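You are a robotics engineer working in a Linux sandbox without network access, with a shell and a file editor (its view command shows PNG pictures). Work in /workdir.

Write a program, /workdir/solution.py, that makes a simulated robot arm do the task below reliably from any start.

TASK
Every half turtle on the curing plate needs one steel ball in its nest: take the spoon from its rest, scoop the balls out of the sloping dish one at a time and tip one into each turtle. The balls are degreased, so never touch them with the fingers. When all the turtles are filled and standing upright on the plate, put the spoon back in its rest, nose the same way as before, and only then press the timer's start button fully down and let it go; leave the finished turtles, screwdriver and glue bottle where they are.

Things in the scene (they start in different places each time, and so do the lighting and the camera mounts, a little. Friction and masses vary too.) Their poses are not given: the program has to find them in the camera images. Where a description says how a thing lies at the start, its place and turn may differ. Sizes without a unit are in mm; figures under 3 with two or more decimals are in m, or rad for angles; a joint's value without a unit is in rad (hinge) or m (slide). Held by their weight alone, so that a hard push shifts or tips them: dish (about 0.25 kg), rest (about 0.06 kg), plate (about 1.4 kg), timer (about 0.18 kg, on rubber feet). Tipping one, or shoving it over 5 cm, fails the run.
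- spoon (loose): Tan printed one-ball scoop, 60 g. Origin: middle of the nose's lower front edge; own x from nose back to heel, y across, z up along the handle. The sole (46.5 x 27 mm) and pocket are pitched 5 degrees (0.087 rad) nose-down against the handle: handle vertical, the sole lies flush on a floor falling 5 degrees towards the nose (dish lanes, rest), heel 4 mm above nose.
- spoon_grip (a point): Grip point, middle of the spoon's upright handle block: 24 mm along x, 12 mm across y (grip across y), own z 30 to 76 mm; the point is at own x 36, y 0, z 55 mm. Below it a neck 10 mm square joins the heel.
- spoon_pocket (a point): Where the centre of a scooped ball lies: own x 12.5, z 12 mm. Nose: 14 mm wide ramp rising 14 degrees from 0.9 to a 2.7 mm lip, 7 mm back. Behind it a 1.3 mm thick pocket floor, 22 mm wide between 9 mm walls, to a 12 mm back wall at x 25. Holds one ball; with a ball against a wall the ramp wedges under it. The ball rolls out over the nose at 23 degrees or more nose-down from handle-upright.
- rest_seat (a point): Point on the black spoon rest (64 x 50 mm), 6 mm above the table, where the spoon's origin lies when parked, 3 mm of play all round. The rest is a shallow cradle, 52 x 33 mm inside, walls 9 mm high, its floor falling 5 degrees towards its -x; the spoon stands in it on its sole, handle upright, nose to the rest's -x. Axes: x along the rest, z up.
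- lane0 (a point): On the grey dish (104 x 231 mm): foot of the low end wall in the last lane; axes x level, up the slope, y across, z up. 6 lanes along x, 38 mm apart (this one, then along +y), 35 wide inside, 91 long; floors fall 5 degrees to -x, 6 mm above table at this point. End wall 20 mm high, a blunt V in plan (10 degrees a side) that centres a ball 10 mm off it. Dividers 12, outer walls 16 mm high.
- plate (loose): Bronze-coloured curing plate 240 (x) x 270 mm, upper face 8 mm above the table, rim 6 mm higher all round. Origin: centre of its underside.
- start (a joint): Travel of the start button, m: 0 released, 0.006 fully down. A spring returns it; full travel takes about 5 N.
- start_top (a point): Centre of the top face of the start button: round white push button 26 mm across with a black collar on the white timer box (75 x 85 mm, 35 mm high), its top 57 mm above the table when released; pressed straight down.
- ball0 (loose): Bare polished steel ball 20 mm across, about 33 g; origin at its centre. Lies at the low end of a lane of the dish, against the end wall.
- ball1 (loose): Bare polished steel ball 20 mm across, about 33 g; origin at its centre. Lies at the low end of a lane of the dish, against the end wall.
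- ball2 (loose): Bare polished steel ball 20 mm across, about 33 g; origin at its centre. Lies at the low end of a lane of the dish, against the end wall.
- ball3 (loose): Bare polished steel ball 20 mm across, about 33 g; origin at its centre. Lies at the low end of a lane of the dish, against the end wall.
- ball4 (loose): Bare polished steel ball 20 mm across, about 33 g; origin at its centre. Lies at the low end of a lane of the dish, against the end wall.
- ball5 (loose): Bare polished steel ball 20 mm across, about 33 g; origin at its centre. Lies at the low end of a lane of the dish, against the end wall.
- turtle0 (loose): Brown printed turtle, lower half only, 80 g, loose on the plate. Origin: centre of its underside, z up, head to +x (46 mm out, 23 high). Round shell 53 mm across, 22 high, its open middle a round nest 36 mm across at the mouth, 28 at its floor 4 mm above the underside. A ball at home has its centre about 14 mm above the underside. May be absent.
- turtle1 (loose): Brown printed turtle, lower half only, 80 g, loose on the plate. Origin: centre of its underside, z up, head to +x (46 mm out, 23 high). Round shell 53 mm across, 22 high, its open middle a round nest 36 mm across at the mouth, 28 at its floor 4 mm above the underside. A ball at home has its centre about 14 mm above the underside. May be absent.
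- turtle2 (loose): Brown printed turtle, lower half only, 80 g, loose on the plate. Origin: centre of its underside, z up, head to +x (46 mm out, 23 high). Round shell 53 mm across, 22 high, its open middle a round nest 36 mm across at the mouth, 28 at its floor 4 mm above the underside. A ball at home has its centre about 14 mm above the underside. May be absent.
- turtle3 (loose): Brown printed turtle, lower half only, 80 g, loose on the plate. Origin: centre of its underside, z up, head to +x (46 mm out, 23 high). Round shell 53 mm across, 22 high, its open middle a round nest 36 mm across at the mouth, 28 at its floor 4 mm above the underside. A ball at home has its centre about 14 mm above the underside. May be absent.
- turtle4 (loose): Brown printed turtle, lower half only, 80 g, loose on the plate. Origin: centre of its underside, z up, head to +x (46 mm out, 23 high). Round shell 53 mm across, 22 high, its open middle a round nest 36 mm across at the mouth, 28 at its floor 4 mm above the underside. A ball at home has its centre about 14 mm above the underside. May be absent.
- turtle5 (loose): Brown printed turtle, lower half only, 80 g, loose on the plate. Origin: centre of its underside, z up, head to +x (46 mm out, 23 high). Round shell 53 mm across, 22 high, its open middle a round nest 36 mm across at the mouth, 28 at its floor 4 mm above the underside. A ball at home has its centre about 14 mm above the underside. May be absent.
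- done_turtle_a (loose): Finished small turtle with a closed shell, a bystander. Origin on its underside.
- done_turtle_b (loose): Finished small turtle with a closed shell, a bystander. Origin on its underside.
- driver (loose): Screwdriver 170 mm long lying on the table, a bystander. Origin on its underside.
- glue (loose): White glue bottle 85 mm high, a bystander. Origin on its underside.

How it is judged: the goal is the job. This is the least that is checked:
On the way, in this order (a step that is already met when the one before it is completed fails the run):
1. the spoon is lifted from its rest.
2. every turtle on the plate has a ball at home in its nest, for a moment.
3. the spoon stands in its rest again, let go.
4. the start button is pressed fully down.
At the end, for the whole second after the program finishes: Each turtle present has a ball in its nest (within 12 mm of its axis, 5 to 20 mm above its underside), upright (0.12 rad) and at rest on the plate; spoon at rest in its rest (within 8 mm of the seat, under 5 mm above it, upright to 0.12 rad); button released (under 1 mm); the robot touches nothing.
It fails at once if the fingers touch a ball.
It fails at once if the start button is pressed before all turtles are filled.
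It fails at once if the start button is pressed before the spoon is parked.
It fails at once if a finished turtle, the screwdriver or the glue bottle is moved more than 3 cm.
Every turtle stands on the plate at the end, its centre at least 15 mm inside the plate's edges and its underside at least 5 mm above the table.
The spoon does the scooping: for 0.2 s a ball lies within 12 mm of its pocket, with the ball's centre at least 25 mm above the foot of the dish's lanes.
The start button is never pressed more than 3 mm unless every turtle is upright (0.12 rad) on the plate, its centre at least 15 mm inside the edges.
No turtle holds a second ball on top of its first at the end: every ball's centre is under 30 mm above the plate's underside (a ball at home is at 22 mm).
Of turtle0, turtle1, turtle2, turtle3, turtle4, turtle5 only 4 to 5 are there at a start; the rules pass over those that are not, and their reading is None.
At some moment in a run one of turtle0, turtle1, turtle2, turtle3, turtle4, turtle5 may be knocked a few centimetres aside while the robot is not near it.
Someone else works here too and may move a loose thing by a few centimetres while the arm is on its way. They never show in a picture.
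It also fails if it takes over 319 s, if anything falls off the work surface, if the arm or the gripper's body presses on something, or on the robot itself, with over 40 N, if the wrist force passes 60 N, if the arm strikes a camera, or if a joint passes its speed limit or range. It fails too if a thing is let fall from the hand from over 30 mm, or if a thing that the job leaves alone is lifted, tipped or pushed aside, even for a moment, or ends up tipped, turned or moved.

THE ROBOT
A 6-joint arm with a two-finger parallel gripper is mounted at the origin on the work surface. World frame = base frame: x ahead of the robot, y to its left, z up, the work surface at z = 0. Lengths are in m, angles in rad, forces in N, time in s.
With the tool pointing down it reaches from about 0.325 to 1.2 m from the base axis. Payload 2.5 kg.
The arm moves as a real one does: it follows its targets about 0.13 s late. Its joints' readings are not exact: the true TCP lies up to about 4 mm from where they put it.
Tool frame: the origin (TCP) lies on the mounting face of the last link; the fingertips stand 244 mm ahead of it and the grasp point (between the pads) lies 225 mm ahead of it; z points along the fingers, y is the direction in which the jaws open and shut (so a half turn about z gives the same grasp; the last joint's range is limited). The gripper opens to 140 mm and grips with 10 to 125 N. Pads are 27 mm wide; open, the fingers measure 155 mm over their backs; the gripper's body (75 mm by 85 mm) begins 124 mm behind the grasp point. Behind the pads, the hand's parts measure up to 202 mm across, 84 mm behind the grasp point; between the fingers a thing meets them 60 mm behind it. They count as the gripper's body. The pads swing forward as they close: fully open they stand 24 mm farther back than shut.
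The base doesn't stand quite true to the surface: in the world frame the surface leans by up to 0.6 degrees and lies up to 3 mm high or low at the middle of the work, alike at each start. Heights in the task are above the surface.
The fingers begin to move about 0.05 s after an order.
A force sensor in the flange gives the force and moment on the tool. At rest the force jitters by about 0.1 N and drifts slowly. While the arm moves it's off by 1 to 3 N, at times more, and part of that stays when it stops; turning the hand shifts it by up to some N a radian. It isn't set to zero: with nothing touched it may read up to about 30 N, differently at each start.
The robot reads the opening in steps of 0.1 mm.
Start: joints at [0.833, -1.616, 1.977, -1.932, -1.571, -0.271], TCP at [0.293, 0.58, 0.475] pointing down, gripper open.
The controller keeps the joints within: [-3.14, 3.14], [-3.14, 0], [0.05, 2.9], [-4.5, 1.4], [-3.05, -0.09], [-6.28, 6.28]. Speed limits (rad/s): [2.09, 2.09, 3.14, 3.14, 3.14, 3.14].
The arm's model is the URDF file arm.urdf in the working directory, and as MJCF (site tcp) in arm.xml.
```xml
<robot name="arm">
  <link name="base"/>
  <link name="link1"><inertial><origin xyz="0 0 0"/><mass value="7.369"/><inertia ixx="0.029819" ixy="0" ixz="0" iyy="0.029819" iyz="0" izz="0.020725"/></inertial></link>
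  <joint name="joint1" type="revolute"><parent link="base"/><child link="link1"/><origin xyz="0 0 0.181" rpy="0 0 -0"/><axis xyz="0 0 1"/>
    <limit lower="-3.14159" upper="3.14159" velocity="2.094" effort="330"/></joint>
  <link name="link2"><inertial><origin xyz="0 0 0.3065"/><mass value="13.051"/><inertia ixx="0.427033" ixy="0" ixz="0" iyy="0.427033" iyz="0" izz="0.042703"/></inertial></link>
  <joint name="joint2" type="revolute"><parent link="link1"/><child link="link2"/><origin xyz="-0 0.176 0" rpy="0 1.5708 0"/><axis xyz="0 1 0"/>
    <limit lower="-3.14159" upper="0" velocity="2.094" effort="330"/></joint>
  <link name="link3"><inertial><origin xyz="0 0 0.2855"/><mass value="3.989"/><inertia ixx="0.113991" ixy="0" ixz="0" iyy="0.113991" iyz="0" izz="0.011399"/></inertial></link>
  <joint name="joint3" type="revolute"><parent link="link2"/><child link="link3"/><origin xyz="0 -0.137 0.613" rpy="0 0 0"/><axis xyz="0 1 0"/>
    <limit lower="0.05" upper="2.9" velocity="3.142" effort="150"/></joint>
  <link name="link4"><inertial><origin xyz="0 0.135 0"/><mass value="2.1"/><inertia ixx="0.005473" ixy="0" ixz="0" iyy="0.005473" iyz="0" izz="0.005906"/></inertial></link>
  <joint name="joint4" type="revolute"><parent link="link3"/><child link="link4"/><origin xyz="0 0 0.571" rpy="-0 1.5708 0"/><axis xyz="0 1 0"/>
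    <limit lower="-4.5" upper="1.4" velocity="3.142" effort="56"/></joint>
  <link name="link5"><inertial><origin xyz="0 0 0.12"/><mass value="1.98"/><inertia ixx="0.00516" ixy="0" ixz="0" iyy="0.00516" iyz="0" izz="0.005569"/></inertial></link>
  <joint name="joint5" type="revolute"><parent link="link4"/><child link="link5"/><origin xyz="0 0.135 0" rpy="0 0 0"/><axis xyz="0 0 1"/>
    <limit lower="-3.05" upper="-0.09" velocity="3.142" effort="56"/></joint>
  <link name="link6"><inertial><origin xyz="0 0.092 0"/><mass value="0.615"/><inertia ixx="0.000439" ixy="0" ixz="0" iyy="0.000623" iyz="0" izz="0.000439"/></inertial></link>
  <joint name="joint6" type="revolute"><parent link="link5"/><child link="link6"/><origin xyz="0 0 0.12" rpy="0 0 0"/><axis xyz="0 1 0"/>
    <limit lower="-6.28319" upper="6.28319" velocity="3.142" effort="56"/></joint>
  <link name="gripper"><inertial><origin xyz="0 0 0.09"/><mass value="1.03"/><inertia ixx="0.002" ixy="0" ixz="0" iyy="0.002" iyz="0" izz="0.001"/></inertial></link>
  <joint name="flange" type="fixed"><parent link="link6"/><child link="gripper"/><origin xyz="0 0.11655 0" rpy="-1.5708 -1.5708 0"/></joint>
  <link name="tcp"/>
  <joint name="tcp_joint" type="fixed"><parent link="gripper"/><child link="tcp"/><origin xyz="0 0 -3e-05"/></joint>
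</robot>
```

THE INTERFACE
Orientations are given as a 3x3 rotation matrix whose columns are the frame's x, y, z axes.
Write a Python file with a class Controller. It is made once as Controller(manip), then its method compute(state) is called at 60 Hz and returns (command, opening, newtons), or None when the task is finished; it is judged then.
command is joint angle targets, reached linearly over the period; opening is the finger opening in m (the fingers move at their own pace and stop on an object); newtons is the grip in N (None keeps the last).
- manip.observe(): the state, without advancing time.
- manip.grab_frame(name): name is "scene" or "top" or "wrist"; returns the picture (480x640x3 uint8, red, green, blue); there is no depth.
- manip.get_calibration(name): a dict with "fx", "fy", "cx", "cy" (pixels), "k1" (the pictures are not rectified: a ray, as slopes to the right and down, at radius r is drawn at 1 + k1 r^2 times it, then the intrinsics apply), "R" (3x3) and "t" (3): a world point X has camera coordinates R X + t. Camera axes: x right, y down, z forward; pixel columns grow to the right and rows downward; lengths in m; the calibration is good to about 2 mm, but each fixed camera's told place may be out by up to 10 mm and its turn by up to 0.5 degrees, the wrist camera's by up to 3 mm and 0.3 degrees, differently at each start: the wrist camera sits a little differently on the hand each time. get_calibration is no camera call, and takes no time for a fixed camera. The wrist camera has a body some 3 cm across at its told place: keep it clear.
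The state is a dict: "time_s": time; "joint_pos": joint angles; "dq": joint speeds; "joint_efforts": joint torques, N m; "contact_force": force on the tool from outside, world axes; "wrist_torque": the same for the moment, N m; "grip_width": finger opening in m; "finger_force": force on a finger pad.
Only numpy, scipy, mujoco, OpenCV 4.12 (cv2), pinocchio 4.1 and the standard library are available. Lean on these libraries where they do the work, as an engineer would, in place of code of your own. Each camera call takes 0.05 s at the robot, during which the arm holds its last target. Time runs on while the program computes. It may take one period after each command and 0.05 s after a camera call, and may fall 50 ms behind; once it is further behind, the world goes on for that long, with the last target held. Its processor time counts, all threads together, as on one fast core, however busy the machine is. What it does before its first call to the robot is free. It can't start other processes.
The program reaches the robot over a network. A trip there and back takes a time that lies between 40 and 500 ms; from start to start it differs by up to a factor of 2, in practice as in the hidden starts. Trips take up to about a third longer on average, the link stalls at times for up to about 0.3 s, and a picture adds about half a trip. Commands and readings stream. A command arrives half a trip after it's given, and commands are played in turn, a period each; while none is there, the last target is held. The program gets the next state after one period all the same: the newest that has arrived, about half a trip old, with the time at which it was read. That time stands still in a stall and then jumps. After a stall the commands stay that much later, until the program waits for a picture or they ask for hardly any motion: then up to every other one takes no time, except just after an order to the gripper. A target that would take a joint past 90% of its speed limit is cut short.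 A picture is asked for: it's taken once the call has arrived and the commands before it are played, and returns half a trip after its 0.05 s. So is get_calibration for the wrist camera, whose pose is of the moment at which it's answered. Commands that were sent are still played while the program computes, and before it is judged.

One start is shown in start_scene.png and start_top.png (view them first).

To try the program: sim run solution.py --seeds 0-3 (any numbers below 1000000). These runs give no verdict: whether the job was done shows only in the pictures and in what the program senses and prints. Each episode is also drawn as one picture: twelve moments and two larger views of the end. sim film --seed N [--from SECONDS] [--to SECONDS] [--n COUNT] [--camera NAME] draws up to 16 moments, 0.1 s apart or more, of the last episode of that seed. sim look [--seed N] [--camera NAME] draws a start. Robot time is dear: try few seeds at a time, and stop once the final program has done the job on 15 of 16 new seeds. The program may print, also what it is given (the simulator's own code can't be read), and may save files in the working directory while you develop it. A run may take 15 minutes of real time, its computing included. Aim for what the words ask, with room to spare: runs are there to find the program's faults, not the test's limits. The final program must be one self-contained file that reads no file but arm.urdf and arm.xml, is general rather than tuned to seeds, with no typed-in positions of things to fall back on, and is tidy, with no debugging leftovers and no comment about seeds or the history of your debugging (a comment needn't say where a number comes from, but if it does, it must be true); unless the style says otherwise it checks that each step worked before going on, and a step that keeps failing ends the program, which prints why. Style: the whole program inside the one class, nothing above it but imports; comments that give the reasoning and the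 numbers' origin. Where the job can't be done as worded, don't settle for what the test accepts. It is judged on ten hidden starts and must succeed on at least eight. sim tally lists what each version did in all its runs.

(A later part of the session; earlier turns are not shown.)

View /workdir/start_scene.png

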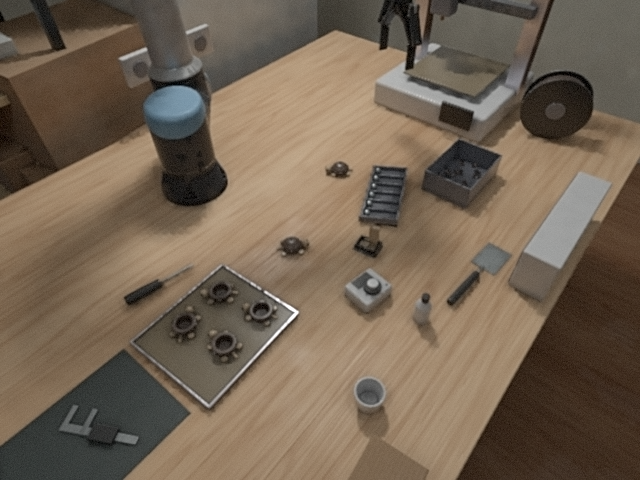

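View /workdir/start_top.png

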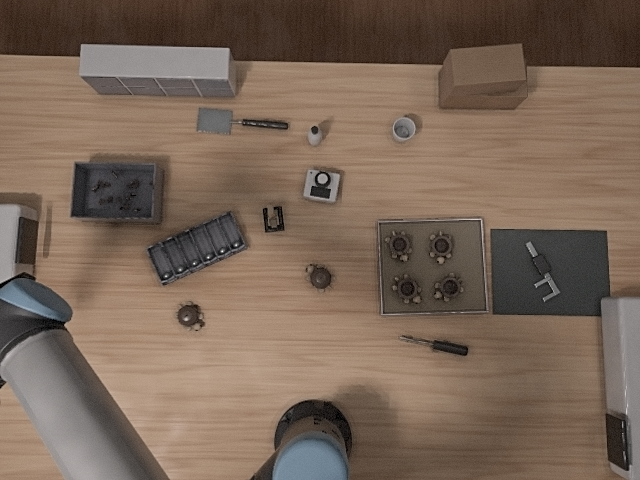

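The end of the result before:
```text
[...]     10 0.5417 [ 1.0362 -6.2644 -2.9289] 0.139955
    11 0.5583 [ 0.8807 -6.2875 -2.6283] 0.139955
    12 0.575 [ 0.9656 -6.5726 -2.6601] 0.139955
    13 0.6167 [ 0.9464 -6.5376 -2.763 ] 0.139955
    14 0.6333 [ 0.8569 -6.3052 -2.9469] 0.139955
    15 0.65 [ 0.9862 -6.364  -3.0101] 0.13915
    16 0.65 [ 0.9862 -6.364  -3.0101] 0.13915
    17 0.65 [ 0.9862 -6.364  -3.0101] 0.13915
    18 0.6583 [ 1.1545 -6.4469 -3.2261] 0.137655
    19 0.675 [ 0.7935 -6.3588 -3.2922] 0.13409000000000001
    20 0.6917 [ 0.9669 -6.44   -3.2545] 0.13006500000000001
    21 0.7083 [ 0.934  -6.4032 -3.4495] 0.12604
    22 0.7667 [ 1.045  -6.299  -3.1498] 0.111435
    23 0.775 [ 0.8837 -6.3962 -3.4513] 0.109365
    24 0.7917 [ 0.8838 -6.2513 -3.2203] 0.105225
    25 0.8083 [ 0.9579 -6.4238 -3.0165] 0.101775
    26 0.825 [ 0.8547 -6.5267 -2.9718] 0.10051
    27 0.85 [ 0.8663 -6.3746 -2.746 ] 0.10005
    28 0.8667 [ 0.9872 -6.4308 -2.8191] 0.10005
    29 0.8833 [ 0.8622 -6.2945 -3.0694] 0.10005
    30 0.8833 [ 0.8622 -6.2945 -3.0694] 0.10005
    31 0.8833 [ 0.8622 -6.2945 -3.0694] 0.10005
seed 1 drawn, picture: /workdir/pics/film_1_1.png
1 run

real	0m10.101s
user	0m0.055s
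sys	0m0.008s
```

```bash
cd /workdir; cat > dev/base.py <<'E'
import numpy as np, mujoco, cv2, pickle, time
from scipy.spatial.transform import Rotation as Rot
class Base:
    def __init__(s,m):
        s.m=m; s.gen=None; s.shots=[]; s.log=[]
        np.set_printoptions(precision=4,suppress=True,linewidth=150)
        s.M=mujoco.MjModel.from_xml_path('arm.xml'); s.D=mujoco.MjData(s.M)
        s.open=0.14; s.N=40
    def fk(s,q):
        s.D.qpos[:]=q; mujoco.mj_kinematics(s.M,s.D)
        T=np.eye(4); T[:3,3]=s.D.site_xpos[0]; T[:3,:3]=s.D.site_xmat[0].reshape(3,3); return T
    def ik(s,T,q):
        q=q.copy(); J=np.zeros((6,6))
        for _ in range(20):
            A=s.fk(q); e=np.r_[T[:3,3]-A[:3,3],cv2.Rodrigues(T[:3,:3]@A[:3,:3].T)[0].ravel()]
            if abs(e).max()<2e-5: break
            mujoco.mj_comPos(s.M,s.D); mujoco.mj_jacSite(s.M,s.D,J[:3],J[3:],0)
            q+=np.linalg.solve(J,e)
        return q
    def pose(s,c):
        T=np.eye(4); R=Rot.from_euler('ZY',[c[3],-c[4]]).as_matrix()@np.diag([-1,1,-1.])
        T[:3,:3]=R; T[:3,3]=c[:3]-R@s.tip; return T
    def move(s,c,t):
        a=s.c.copy(); c=np.array(c,float); n=int(t*60)
        for i in range(1,n+1):
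            u=i/n; u=u**3*(10-15*u+6*u*u); s.c=a+(c-a)*u
            s.q=s.ik(s.pose(s.c),s.q); yield
    def wait(s,t):
        for _ in range(int(t*60)): yield
    def shot(s,name,tag):
        im=s.m.grab_frame(name); k=s.m.get_calibration(name); st=s.m.observe()
        s.shots.append(dict(tag=tag,name=name,im=im,k=k,T=s.fk(st['joint_pos']),Tc=s.fk(s.q),st=st))
    def compute(s,st):
        s.st=st
        if s.gen is None:
            s.q=np.array(st['joint_pos']); T=s.fk(s.q); s.tip=np.array([0,0,.225])
            s.c=np.r_[T[:3,3]+T[:3,:3]@s.tip,np.arctan2(-T[1,0],-T[0,0]),0]
            s.gen=s.run()
        try: next(s.gen)
        except StopIteration:
            pickle.dump((s.shots,s.log),open(s.out,'wb')); return None
        s.log.append(np.r_[st['time_s'],s.c,s.q,st['joint_pos'],st['contact_force'],st['wrist_torque'],st['grip_width'],st['finger_force']])
        return s.q,s.open,s.N
E
cat > dev/p1_.py <<'E'
class Controller(Base):
    out='d/p1.pk'
    def run(s):
        s.shot('top','top'); s.shot('scene','scene')
        k=s.shots[0]['k']
        def bp(u,v,z):
            d=k['R'].T@np.array([(u-k['cx'])/k['fx'],(v-k['cy'])/k['fy'],1]); C=-k['R'].T@k['t']; return C+d*(z-C[2])/d[2]
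        sp=bp(285,196,.01); di=bp(225,231,.01); pl=bp(431,233,.01); ti=bp(328,218,.057)
        print(sp,di,pl,ti)
        def look(p,z,yaw,tag,t=1.5,off=.02):
            yield from s.move([p[0]+off*np.cos(yaw),p[1]+off*np.sin(yaw),z,yaw,0],t); yield from s.wait(.5); s.shot('wrist',tag)
        yield from look(di,.2,0.5,'dish_hi',3)
        yield from look(di,.08,0.5,'dish')
        yield from look(sp,.2,0,'sp_hi')
        yield from look(sp,.125,0,'sp')
        yield from look(sp,.125,-3.14,'sp180',3)
        yield from look(sp,.125,-1.57,'sp90',2)
        s.open=.04
        yield from look(sp,.125,0,'sp_40',2)
        s.open=0
        yield from look(ti,.125,0,'timer')
        yield from look(pl,.2,0,'plate_hi')
        yield from look(pl,.1,0,'plate')
E
cat dev/base.py dev/p1_.py > dev/p1.py; time sim run dev/p1.py --seeds 1
cat > dev/mont.py <<'E'
import pickle,sys,cv2,numpy as np
def mont(I,f,n=3):
    I=list(I)
    while len(I)%n: I.append(I[0]*0)
    cv2.imwrite(f,np.vstack([np.hstack(I[i:i+n]) for i in range(0,len(I),n)]))
if __name__=='__main__':
    S,_=pickle.load(open(sys.argv[1],'rb'))
    S=[s for s in S if s['name']=='wrist']
    if len(sys.argv)>2: S=S[int(sys.argv[2]):int(sys.argv[3])]
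    mont([cv2.putText(s['im'][...,::-1].copy(),s['tag'],(5,20),0,.7,(0,0,255),2) for s in S],'m.png')
E
python dev/mont.py d/p1.pk
```

View /workdir/m.png

```text
seed 1: ran (31.24 s, 0.07 s of it while the program computed)
  peaks (forces smoothed over 0.04 s; joint_speed as a share of its limit): {'wrist_N': 1.13, 'joint_speed': 0.64}
  printed:
    [0.6147 0.0947 0.01  ] [0.5246 0.2525 0.01  ] [ 0.508  -0.2851  0.01  ] [ 0.5451 -0.0174  0.057 ]
seed 1 drawn, picture: /workdir/pics/film_2_1.png
1 run

real	1m33.901s
user	0m0.037s
sys	0m0.014s
```

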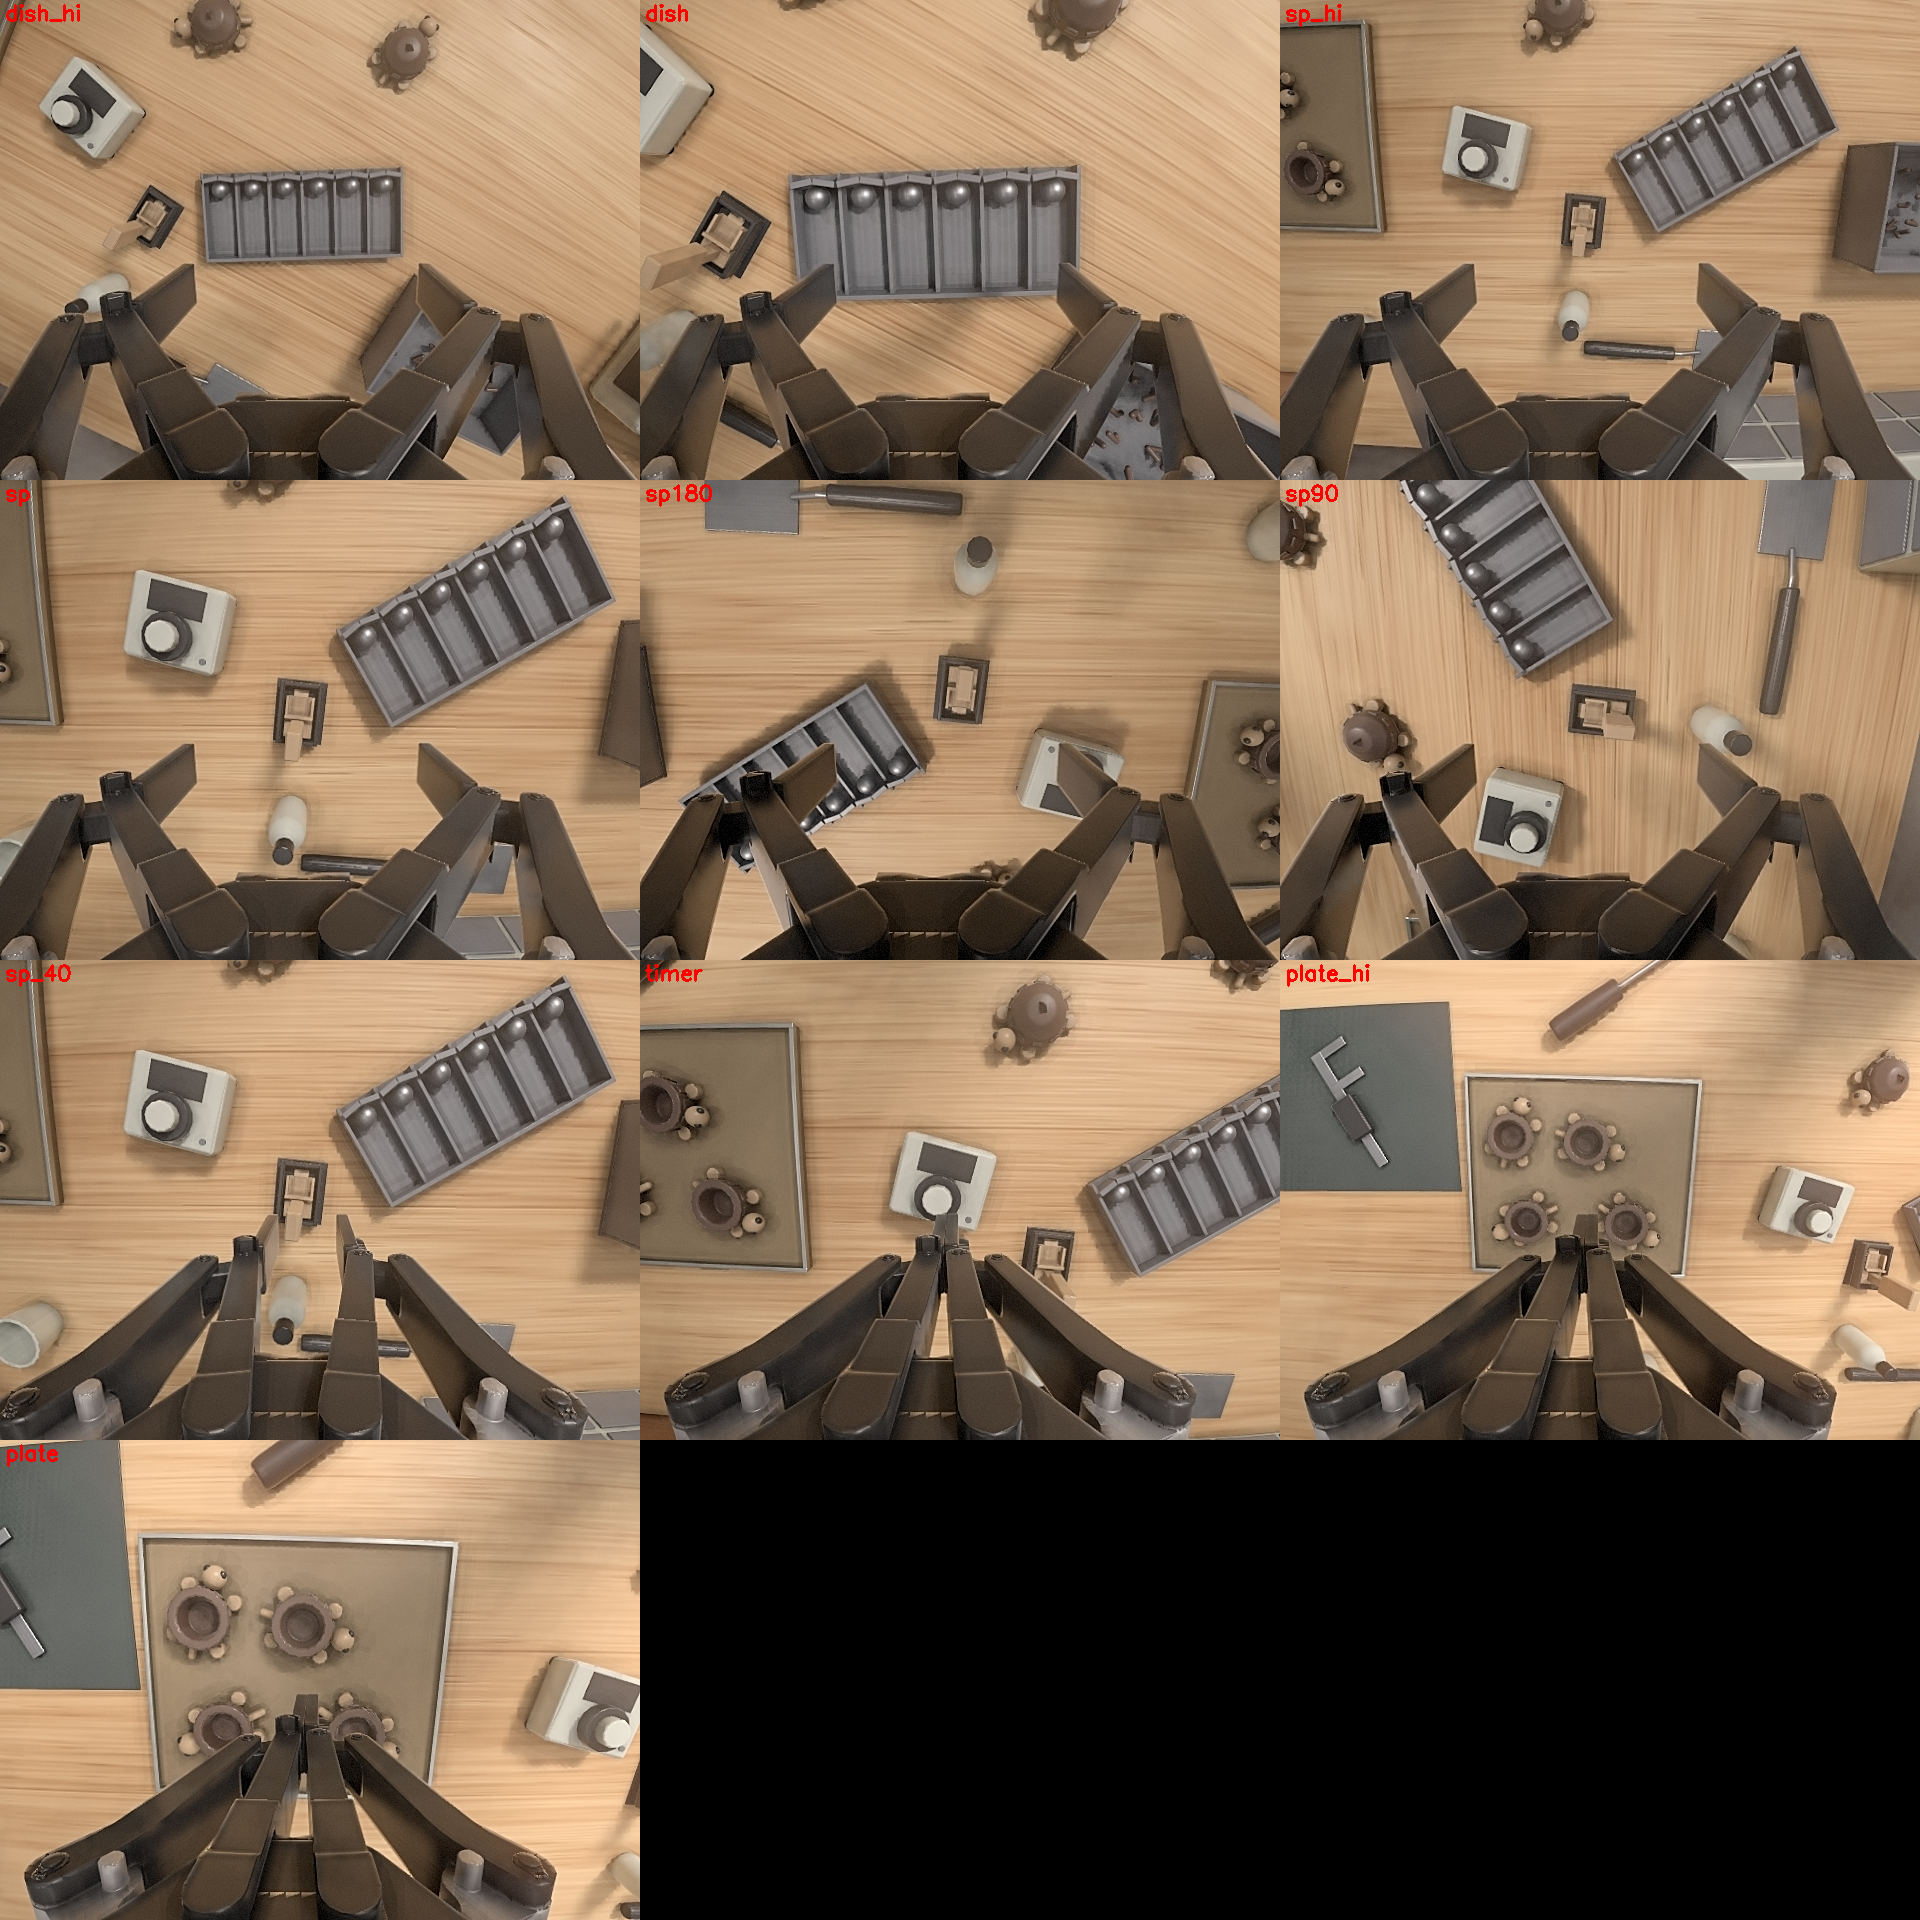

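```bash
cd /workdir; cat > dev/z.py <<'E'
import pickle,cv2,numpy as np
from mont import mont
S,L=pickle.load(open('d/p1.pk','rb')); D={s['tag']:s for s in S}
def crop(t,u,v,r): return cv2.resize(D[t]['im'][v-r:v+r,u-r:u+r,::-1],(600,600),interpolation=cv2.INTER_CUBIC)
mont([crop('dish',220,230,80),crop('dish',370,230,80),crop('sp',300,240,50),crop('sp180',322,210,50),crop('sp90',322,230,50),crop('plate',250,180,90),crop('timer',302,220,70),crop('top',300,210,60),crop('top',430,233,60)],'m.png')
for s in S[2:]:
    k=s['k'];T=s['T'];C=-k['R'].T@k['t']
    print(s['tag'],(T[:3,:3].T@(C-T[:3,3])*1e3).round(2),((T-s['Tc'])[:3,3]*1e3).round(2),s['st']['contact_force'].round(2),s['st']['grip_width'],s['st']['time_s'])
E
python dev/z.py
```

View /workdir/m.png

```text
dish_hi [68.11  5.55 20.52] [ 0.  0. -0.] [-2.9   4.51 -2.83] 0.139955 4.5833
dish [68.11  5.55 20.52] [-0.  0. -0.] [-2.62  4.01 -2.72] 0.139955 7.0917
sp_hi [68.11  5.55 20.52] [ 0. -0.  0.] [ 0.13  3.52 -3.05] 0.139955 9.6
sp [68.11  5.55 20.52] [ 0. -0.  0.] [ 0.19  3.24 -2.79] 0.139955 12.1417
sp180 [68.11  5.55 20.52] [-0.  0.  0.] [-4.73 -6.84 -3.03] 0.139955 16.1333
sp90 [68.11  5.55 20.52] [ 0. -0. -0.] [ 2.48 -4.21 -3.02] 0.139955 19.15
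sp_40 [68.1   5.55 20.52] [-0. -0.  0.] [ 0.11  3.31 -2.73] 0.04002 22.1917
timer [68.1   5.55 20.52] [-0.  0.  0.] [ 0.26  3.92 -3.1 ] 0.0 24.7167
plate_hi [68.11  5.55 20.52] [ 0. -0. -0.] [ 0.51  3.25 -3.02] 0.0 27.2333
plate [68.11  5.55 20.52] [ 0. -0.  0.] [ 0.6   3.78 -2.74] 0.0 29.7917
```

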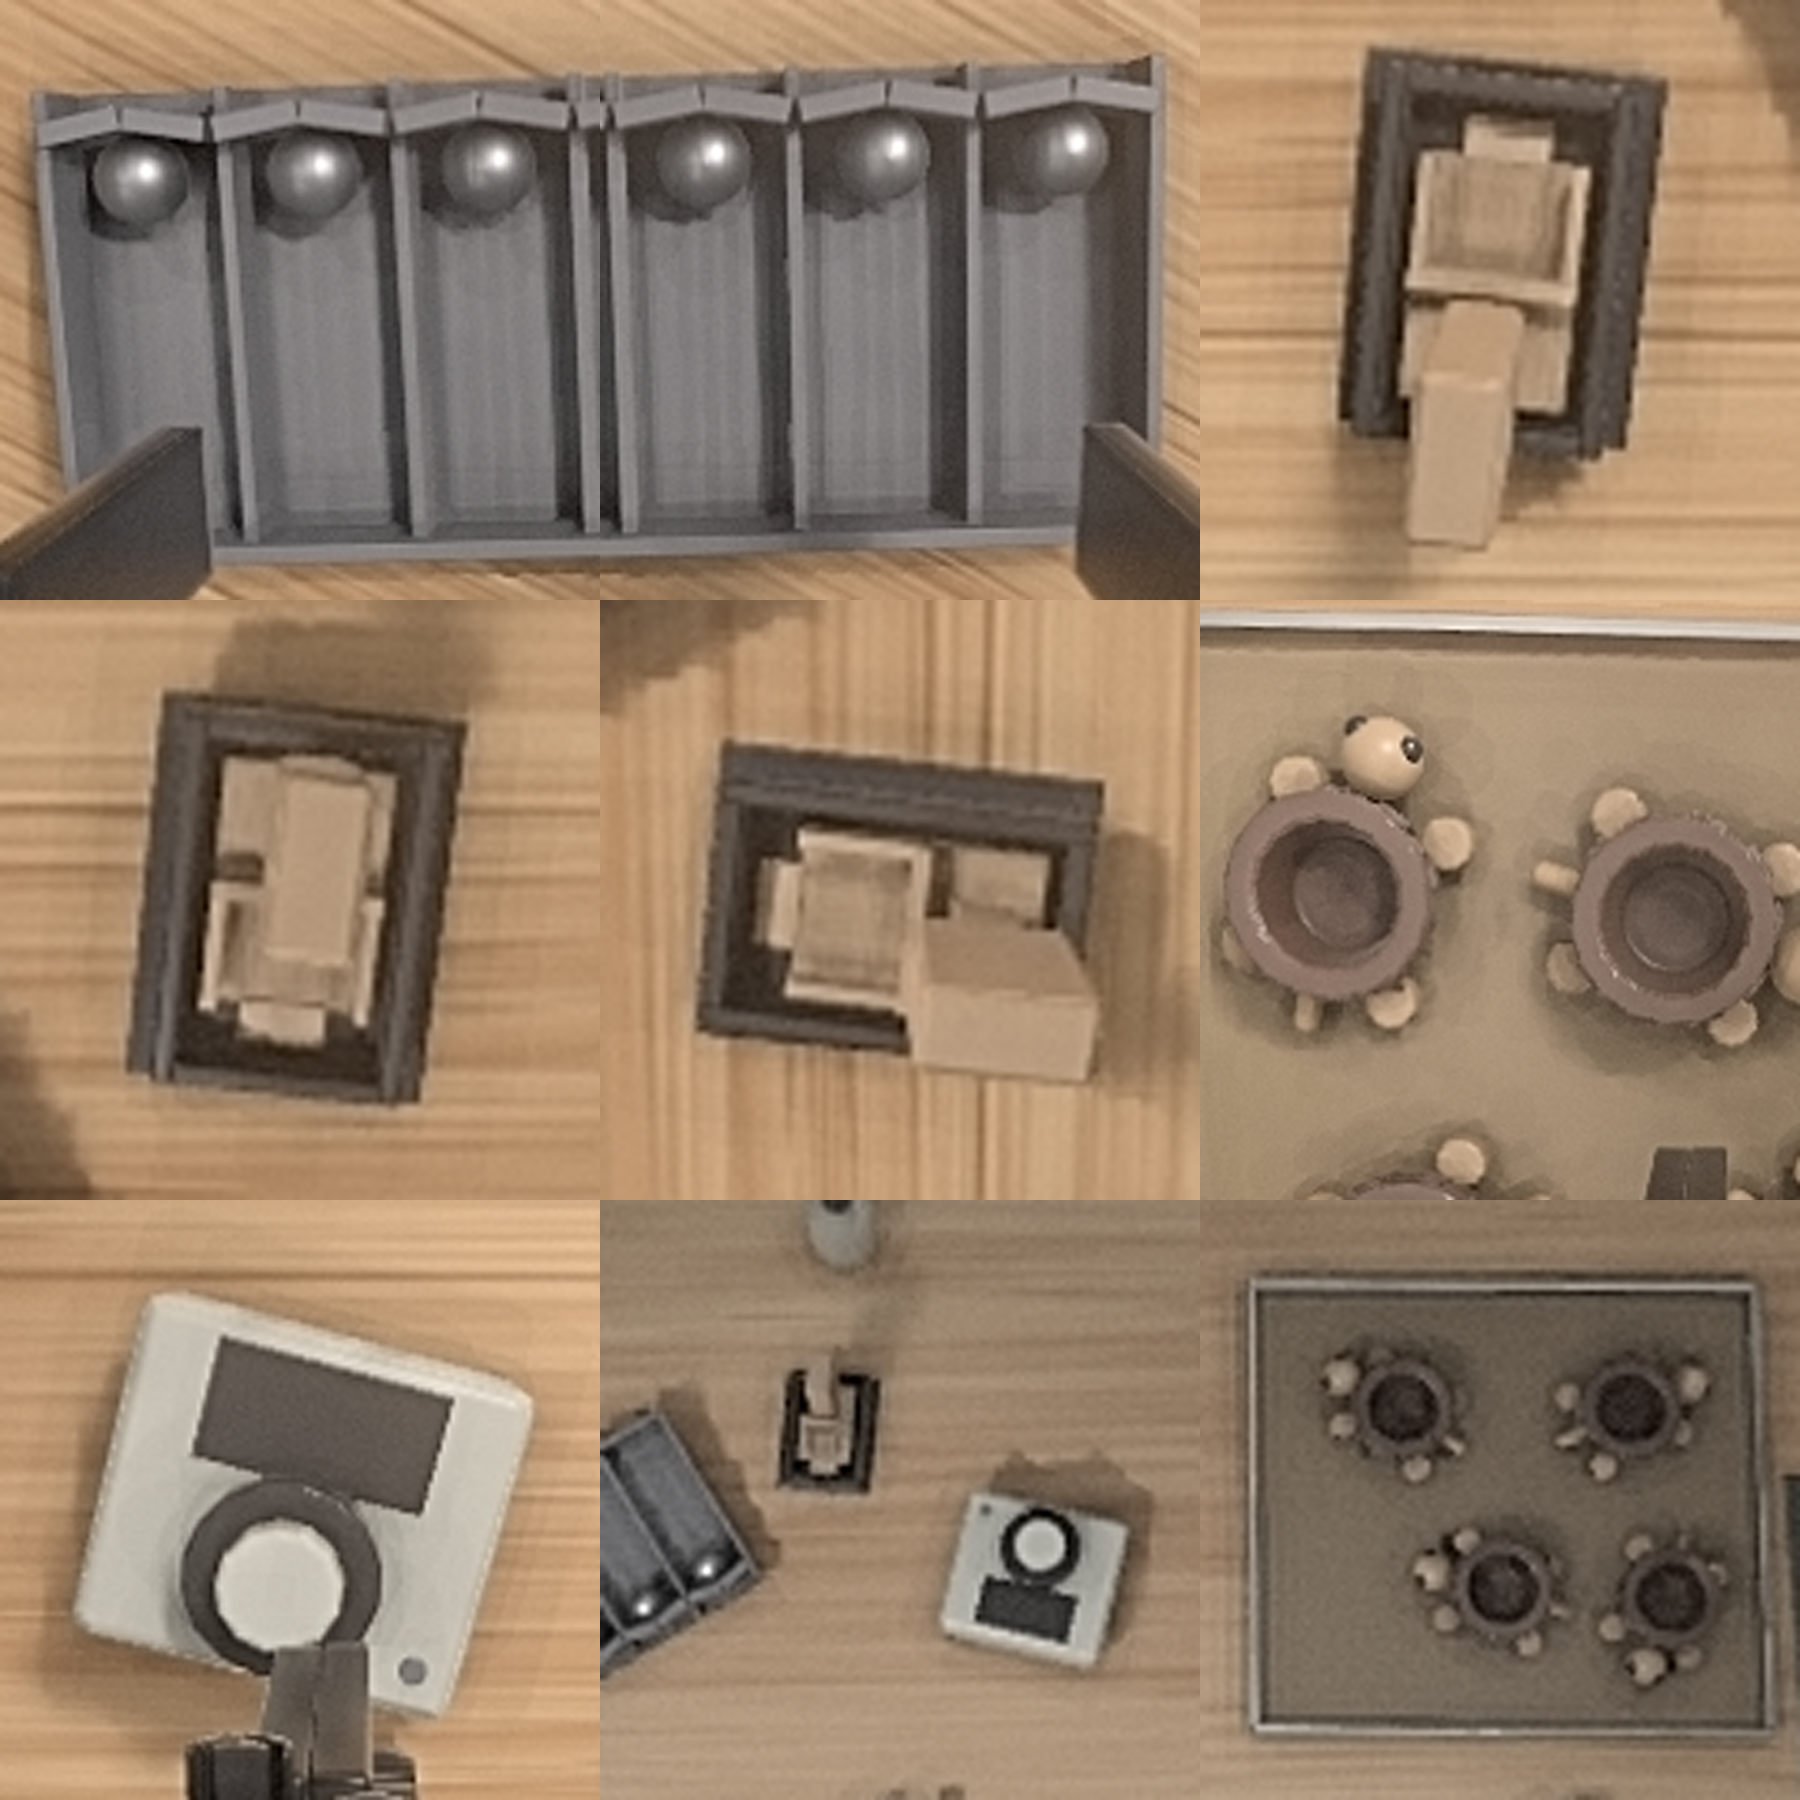

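```bash
cd /workdir; cat > dev/ov.py <<'E'
import pickle,cv2,numpy as np
from mont import mont
from scipy.optimize import least_squares
from scipy.spatial.transform import Rotation as Rot
np.set_printoptions(precision=4,suppress=True,linewidth=150)
S,L=pickle.load(open('d/p1.pk','rb')); D={s['tag']:s for s in S}
W=[D[t] for t in ['dish_hi','dish','sp_hi','sp','sp180','sp90','timer']]
# dev-only bundle adjustment with SIFT: how large are the hand-eye and focal errors, and where is the table?
sift=cv2.SIFT_create(contrastThreshold=.015)
F=[]
for s in W:
    m=np.zeros((480,640),np.uint8); m[:255]=255
    F.append(sift.detectAndCompute(cv2.cvtColor(s['im'],cv2.COLOR_RGB2GRAY),m))
k=W[0]['k']; T=W[0]['T']; X0=np.eye(4); X0[:3,:3]=k['R'].T; X0[:3,3]=-k['R'].T@k['t']; X0=np.linalg.inv(T)@X0
def rays(s,uv,p):
    X=X0.copy(); X[:3,3]+=p[:3]; X[:3,:3]=Rot.from_rotvec(p[3:6]).as_matrix()@X[:3,:3]; C=s['T']@X
    d=(uv-[k['cx'],k['cy']])/(k['fx']*(1+p[6])); x=d.copy()
    for _ in range(6): x=d/(1+(k['k1']+p[7])*(x**2).sum(1,keepdims=True))
    r=np.c_[x,np.ones(len(x))]@C[:3,:3].T
    return C[:3,3],r/np.linalg.norm(r,axis=1,keepdims=True)
Ms=[]
for i in range(len(W)):
  for j in range(i):
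    mm=[a for a,b in cv2.BFMatcher().knnMatch(F[i][1],F[j][1],k=2) if a.distance<.75*b.distance]
    a=np.array([F[i][0][m.queryIdx].pt for m in mm])-.25; b=np.array([F[j][0][m.trainIdx].pt for m in mm])-.25
    Ms.append((i,j,a,b))
def tri(p,i,j,a,b):
    c1,r1=rays(W[i],a,p); c2,r2=rays(W[j],b,p); n=np.cross(r1,r2); nn=np.linalg.norm(n,axis=1)
    t=(np.cross(c2-c1,r2)*n).sum(1)/nn**2
    return (n@(c2-c1))/nn, c1+r1*t[:,None]
p=np.zeros(8)
for th in [.008,.002,.001]:
    M2=[]
    for i,j,a,b in Ms:
        e,X=tri(p,i,j,a,b); g=(abs(e)<th)&(abs(X[:,2]-.02)<.08); M2.append((i,j,a[g],b[g]))
    r=least_squares(lambda p:np.r_[np.concatenate([tri(p,*m)[0] for m in M2])*1e3,p[:3]*100,p[3:6]*50],p,loss='cauchy',f_scale=.3,x_scale=.001); p=r.x
    print(p,len(r.fun),np.median(abs(r.fun)))
for m in M2:
    e,X=tri(p,*m); print(W[m[0]]['tag'],W[m[1]]['tag'],len(e),np.median(e).round(4),np.percentile(X[:,2],[10,25,50]))
E
python dev/ov.py; time sim look --seed 9 --camera top
```

```text
[ 0.0015  0.0017  0.      0.0022  0.0026 -0.0106 -0.0078  0.0001] 823 0.6038110187609865
[ 0.0016  0.0018  0.      0.0024  0.0023 -0.0105 -0.0085  0.0001] 707 0.4622731600603047
[ 0.0017  0.002  -0.      0.0029  0.002  -0.0106 -0.0102  0.0003] 526 0.3019812371574673
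dish dish_hi 76 0.0001 [-0.0008  0.0042  0.0122]
sp_hi dish_hi 38 -0.0 [-0.0008  0.0023  0.0092]
sp_hi dish 14 -0.0001 [0.0012 0.0042 0.0093]
sp dish_hi 23 -0.0 [-0.0003  0.0011  0.0078]
sp dish 20 0.0001 [0.0011 0.0015 0.0029]
sp sp_hi 133 -0.0 [-0.0033  0.0053  0.0165]
sp180 dish_hi 4 0.0004 [-0.0025 -0.002  -0.0009]
sp180 dish 1 0.0009 [-0.0005 -0.0005 -0.0005]
sp180 sp_hi 20 0.0001 [-0.0031 -0.0017 -0.0007]
sp180 sp 20 0.0002 [-0.0045 -0.0037 -0.0012]
sp90 dish_hi 11 0.0001 [0.0006 0.004  0.0097]
sp90 dish 9 -0.0001 [-0.0014  0.0001  0.0136]
sp90 sp_hi 26 -0.0004 [0.0005 0.005  0.0098]
sp90 sp 36 -0.0001 [-0.0019  0.002   0.0101]
sp90 sp180 28 0.0 [-0.0024 -0.0007  0.0052]
timer dish_hi 8 -0.0 [-0.0035  0.0017  0.0153]
timer dish 11 0.0001 [0.0016 0.0027 0.0062]
timer sp_hi 27 0.0001 [0.0039 0.0056 0.0077]
timer sp 9 0.0 [0.0023 0.0031 0.0037]
picture: /workdir/pics/look_10.png
numpy/_core/fromnumeric.py:3860: RuntimeWarning: Mean of empty slice.
  return _methods._mean(a, axis=axis, dtype=dtype,
numpy/_core/_methods.py:144: RuntimeWarning: invalid value encountered in scalar divide
  ret = ret.dtype.type(ret / rcount)
Traceback (most recent call last):
  File "/workdir/dev/ov.py", line 39, in <module>
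    e,X=tri(p,*m); print(W[m[0]]['tag'],W[m[1]]['tag'],len(e),np.median(e).round(4),np.percentile(X[:,2],[10,25,50]))
                                                                                    ~~~~~~~~~~~~~^^^^^^^^^^^^^^^^^^^
IndexError: index -1 is out of bounds for axis 0 with size 0

real	0m10.425s
user	0m0.070s
sys	0m0.009s
```

```bash
cd /workdir; cat > dev/r.py <<'E'
import pickle,cv2,numpy as np
from mont import mont
S,L=pickle.load(open('d/p1.pk','rb')); D={s['tag']:s for s in S}
def proj(k,X):
    c=X@k['R'].T+k['t']; x=c[...,:2]/c[...,2:]; x=x*(1+k['k1']*(x**2).sum(-1,keepdims=True)); return x*k['fx']+[k['cx'],k['cy']]
def ortho(t,c,yaw,z,half):
    g=np.linspace(-half,half,600); x,y=np.meshgrid(g,-g)
    X=np.stack([c[0]+x*np.cos(yaw)-y*np.sin(yaw),c[1]+x*np.sin(yaw)+y*np.cos(yaw),x*0+z],-1)
    im=cv2.remap(D[t]['im'],proj(D[t]['k'],X).astype('f4'),None,cv2.INTER_CUBIC)[...,::-1].copy()
    for v in np.arange(-.2,.2,.01):
        p=int(round((v+half)/2/half*599)); col=(0,0,255) if abs(v)<1e-4 else (255,255,0)
        if 0<=p<600: im[p,::6]=col; im[::6,p]=col
    return im
mont([ortho('sp',(.612,.095),-.08,.01,.05),ortho('sp180',(.612,.095),-.08,.01,.05),ortho('sp90',(.612,.095),-.08,.01,.05),
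ortho('timer',(.535,-.017),-.25,.035,.06),ortho('sp',(.535,-.017),-.25,.035,.06),ortho('plate',(.46,-.27),0,.03,.05),
ortho('dish',(.5246,.2525),.53,.026,.06),ortho('dish_hi',(.5246,.2525),.53,.026,.13),ortho('plate_hi',(.508,-.285),0,.014,.15)],'m.png')
im=D['dish']['im']; print('wood',im[100,300],'floor',im[250,270],'top',im[180,270])
im=D['sp']['im']; print('rest',im[220,279],im[207,290],'tan',im[260,293],'white',im[140,215],'disp',im[120,178])
im=D['plate']['im']; print('plate',im[140,400],'rim',im[170,172],'nest',im[175,200],im[165,190])
E
python dev/r.py
```

View /workdir/m.png

```text
wood [222 186 146] floor [129 125 126] top [153 147 144]
rest [86 75 65] [70 57 46] tan [187 157 127] white [197 192 179] disp [88 81 76]
plate [161 139 114] rim [142 118 104] nest [102  84  74] [63 48 39]
```

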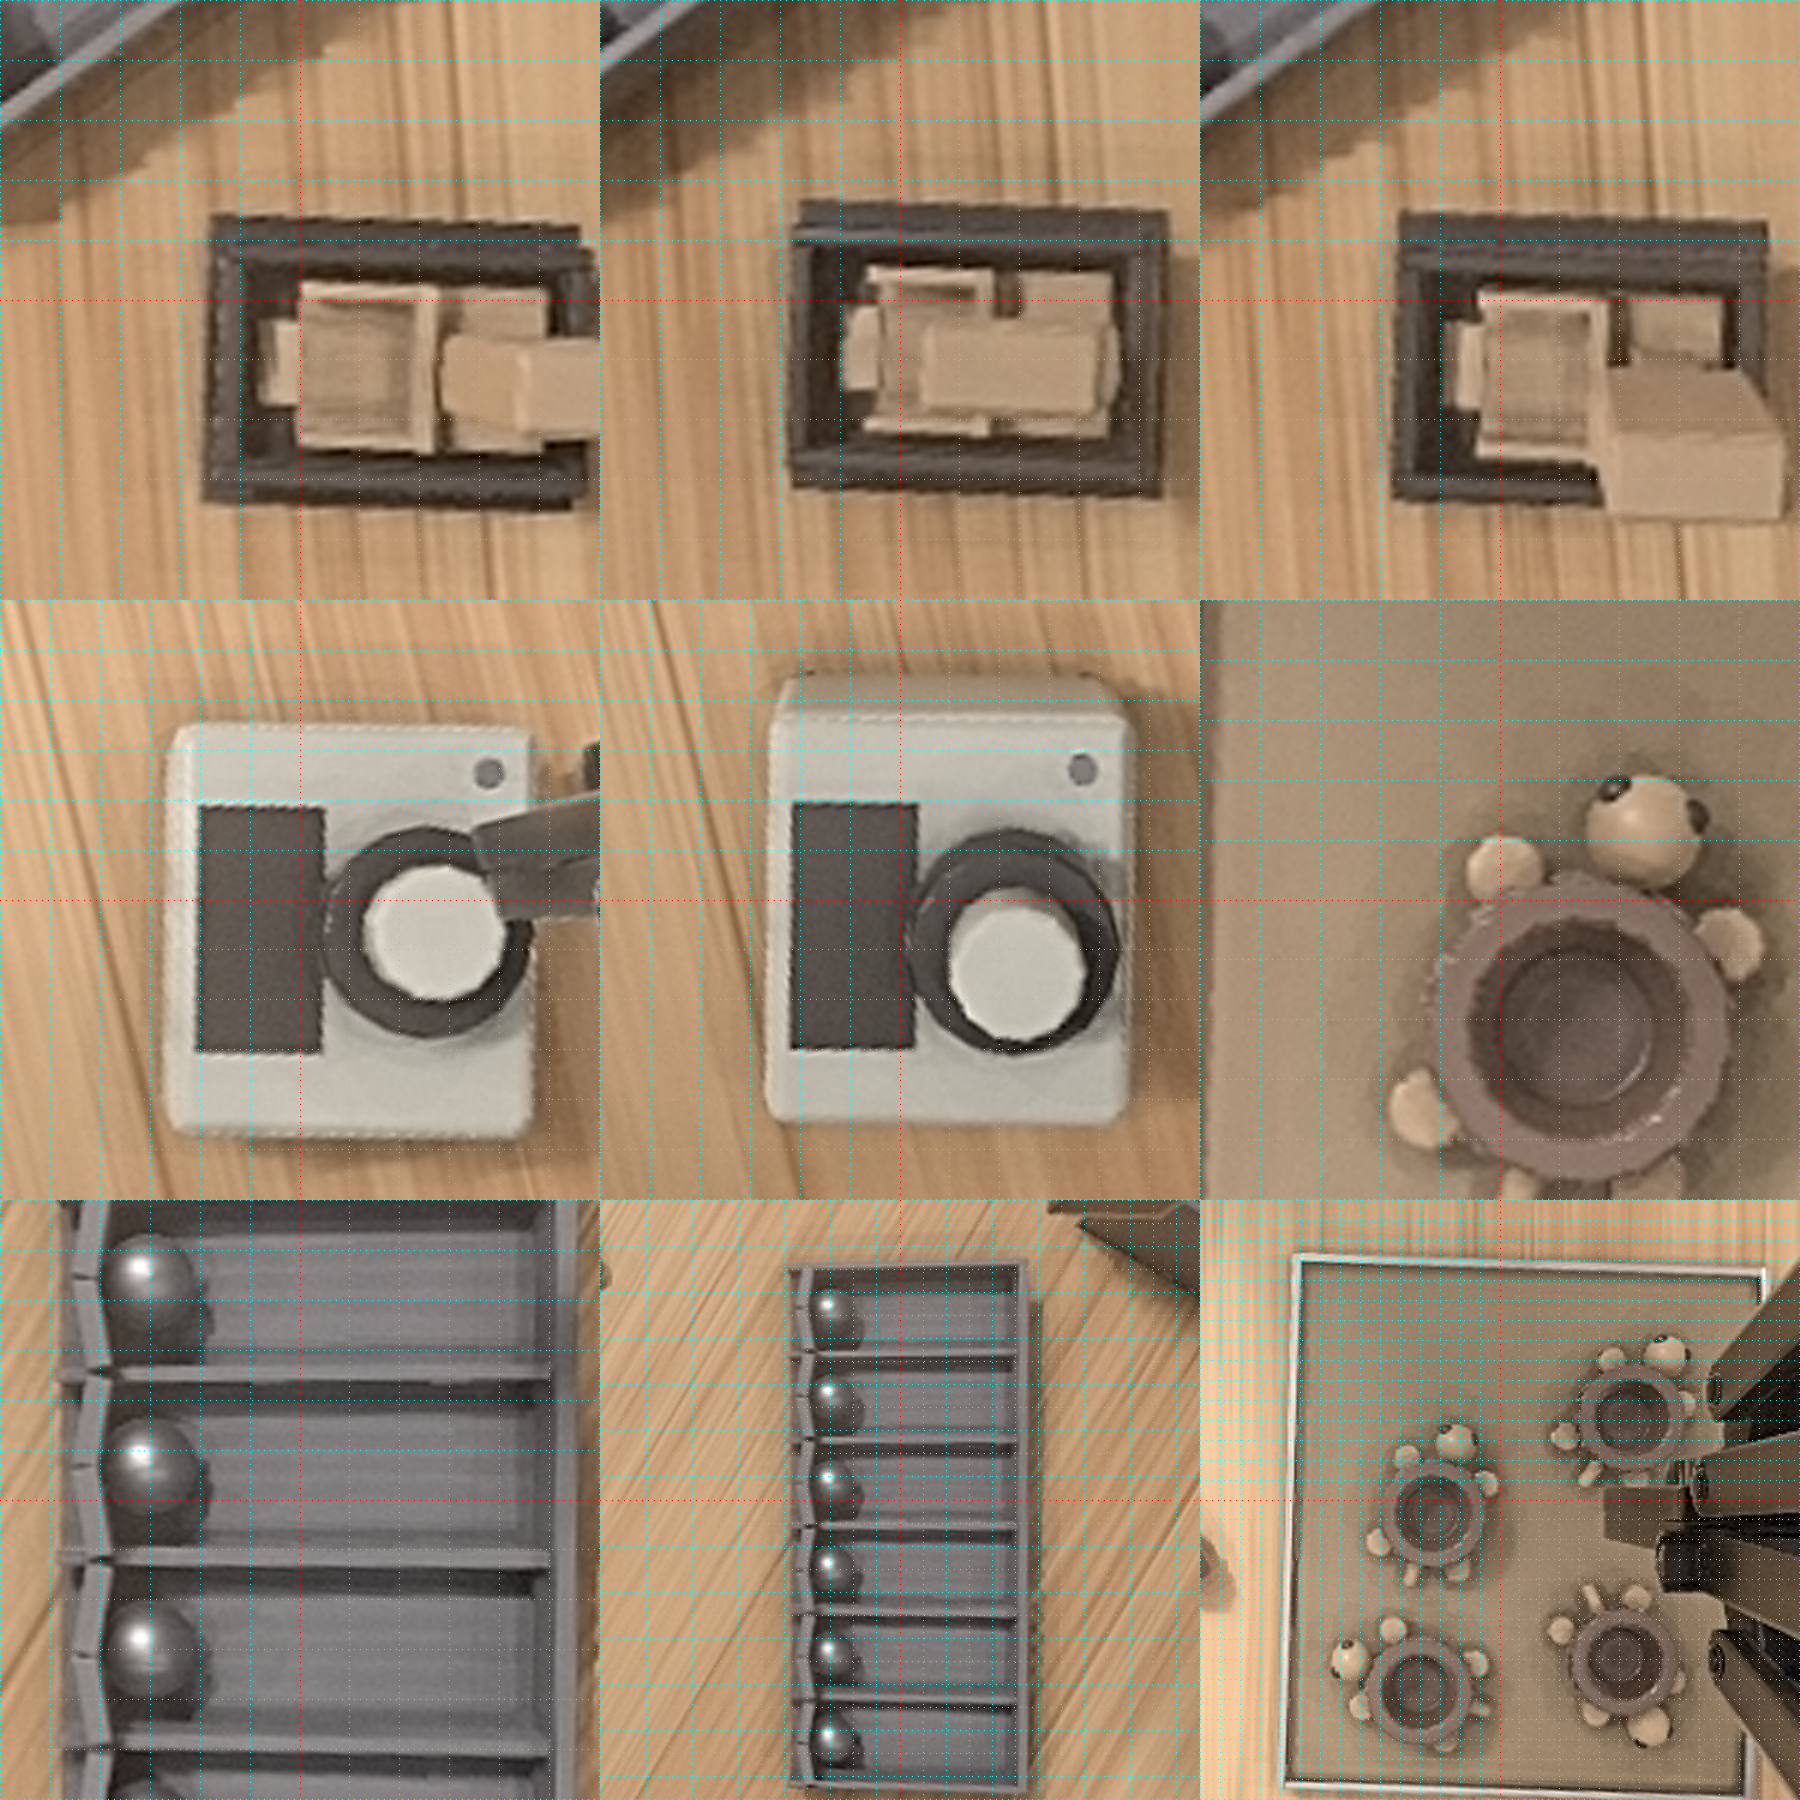

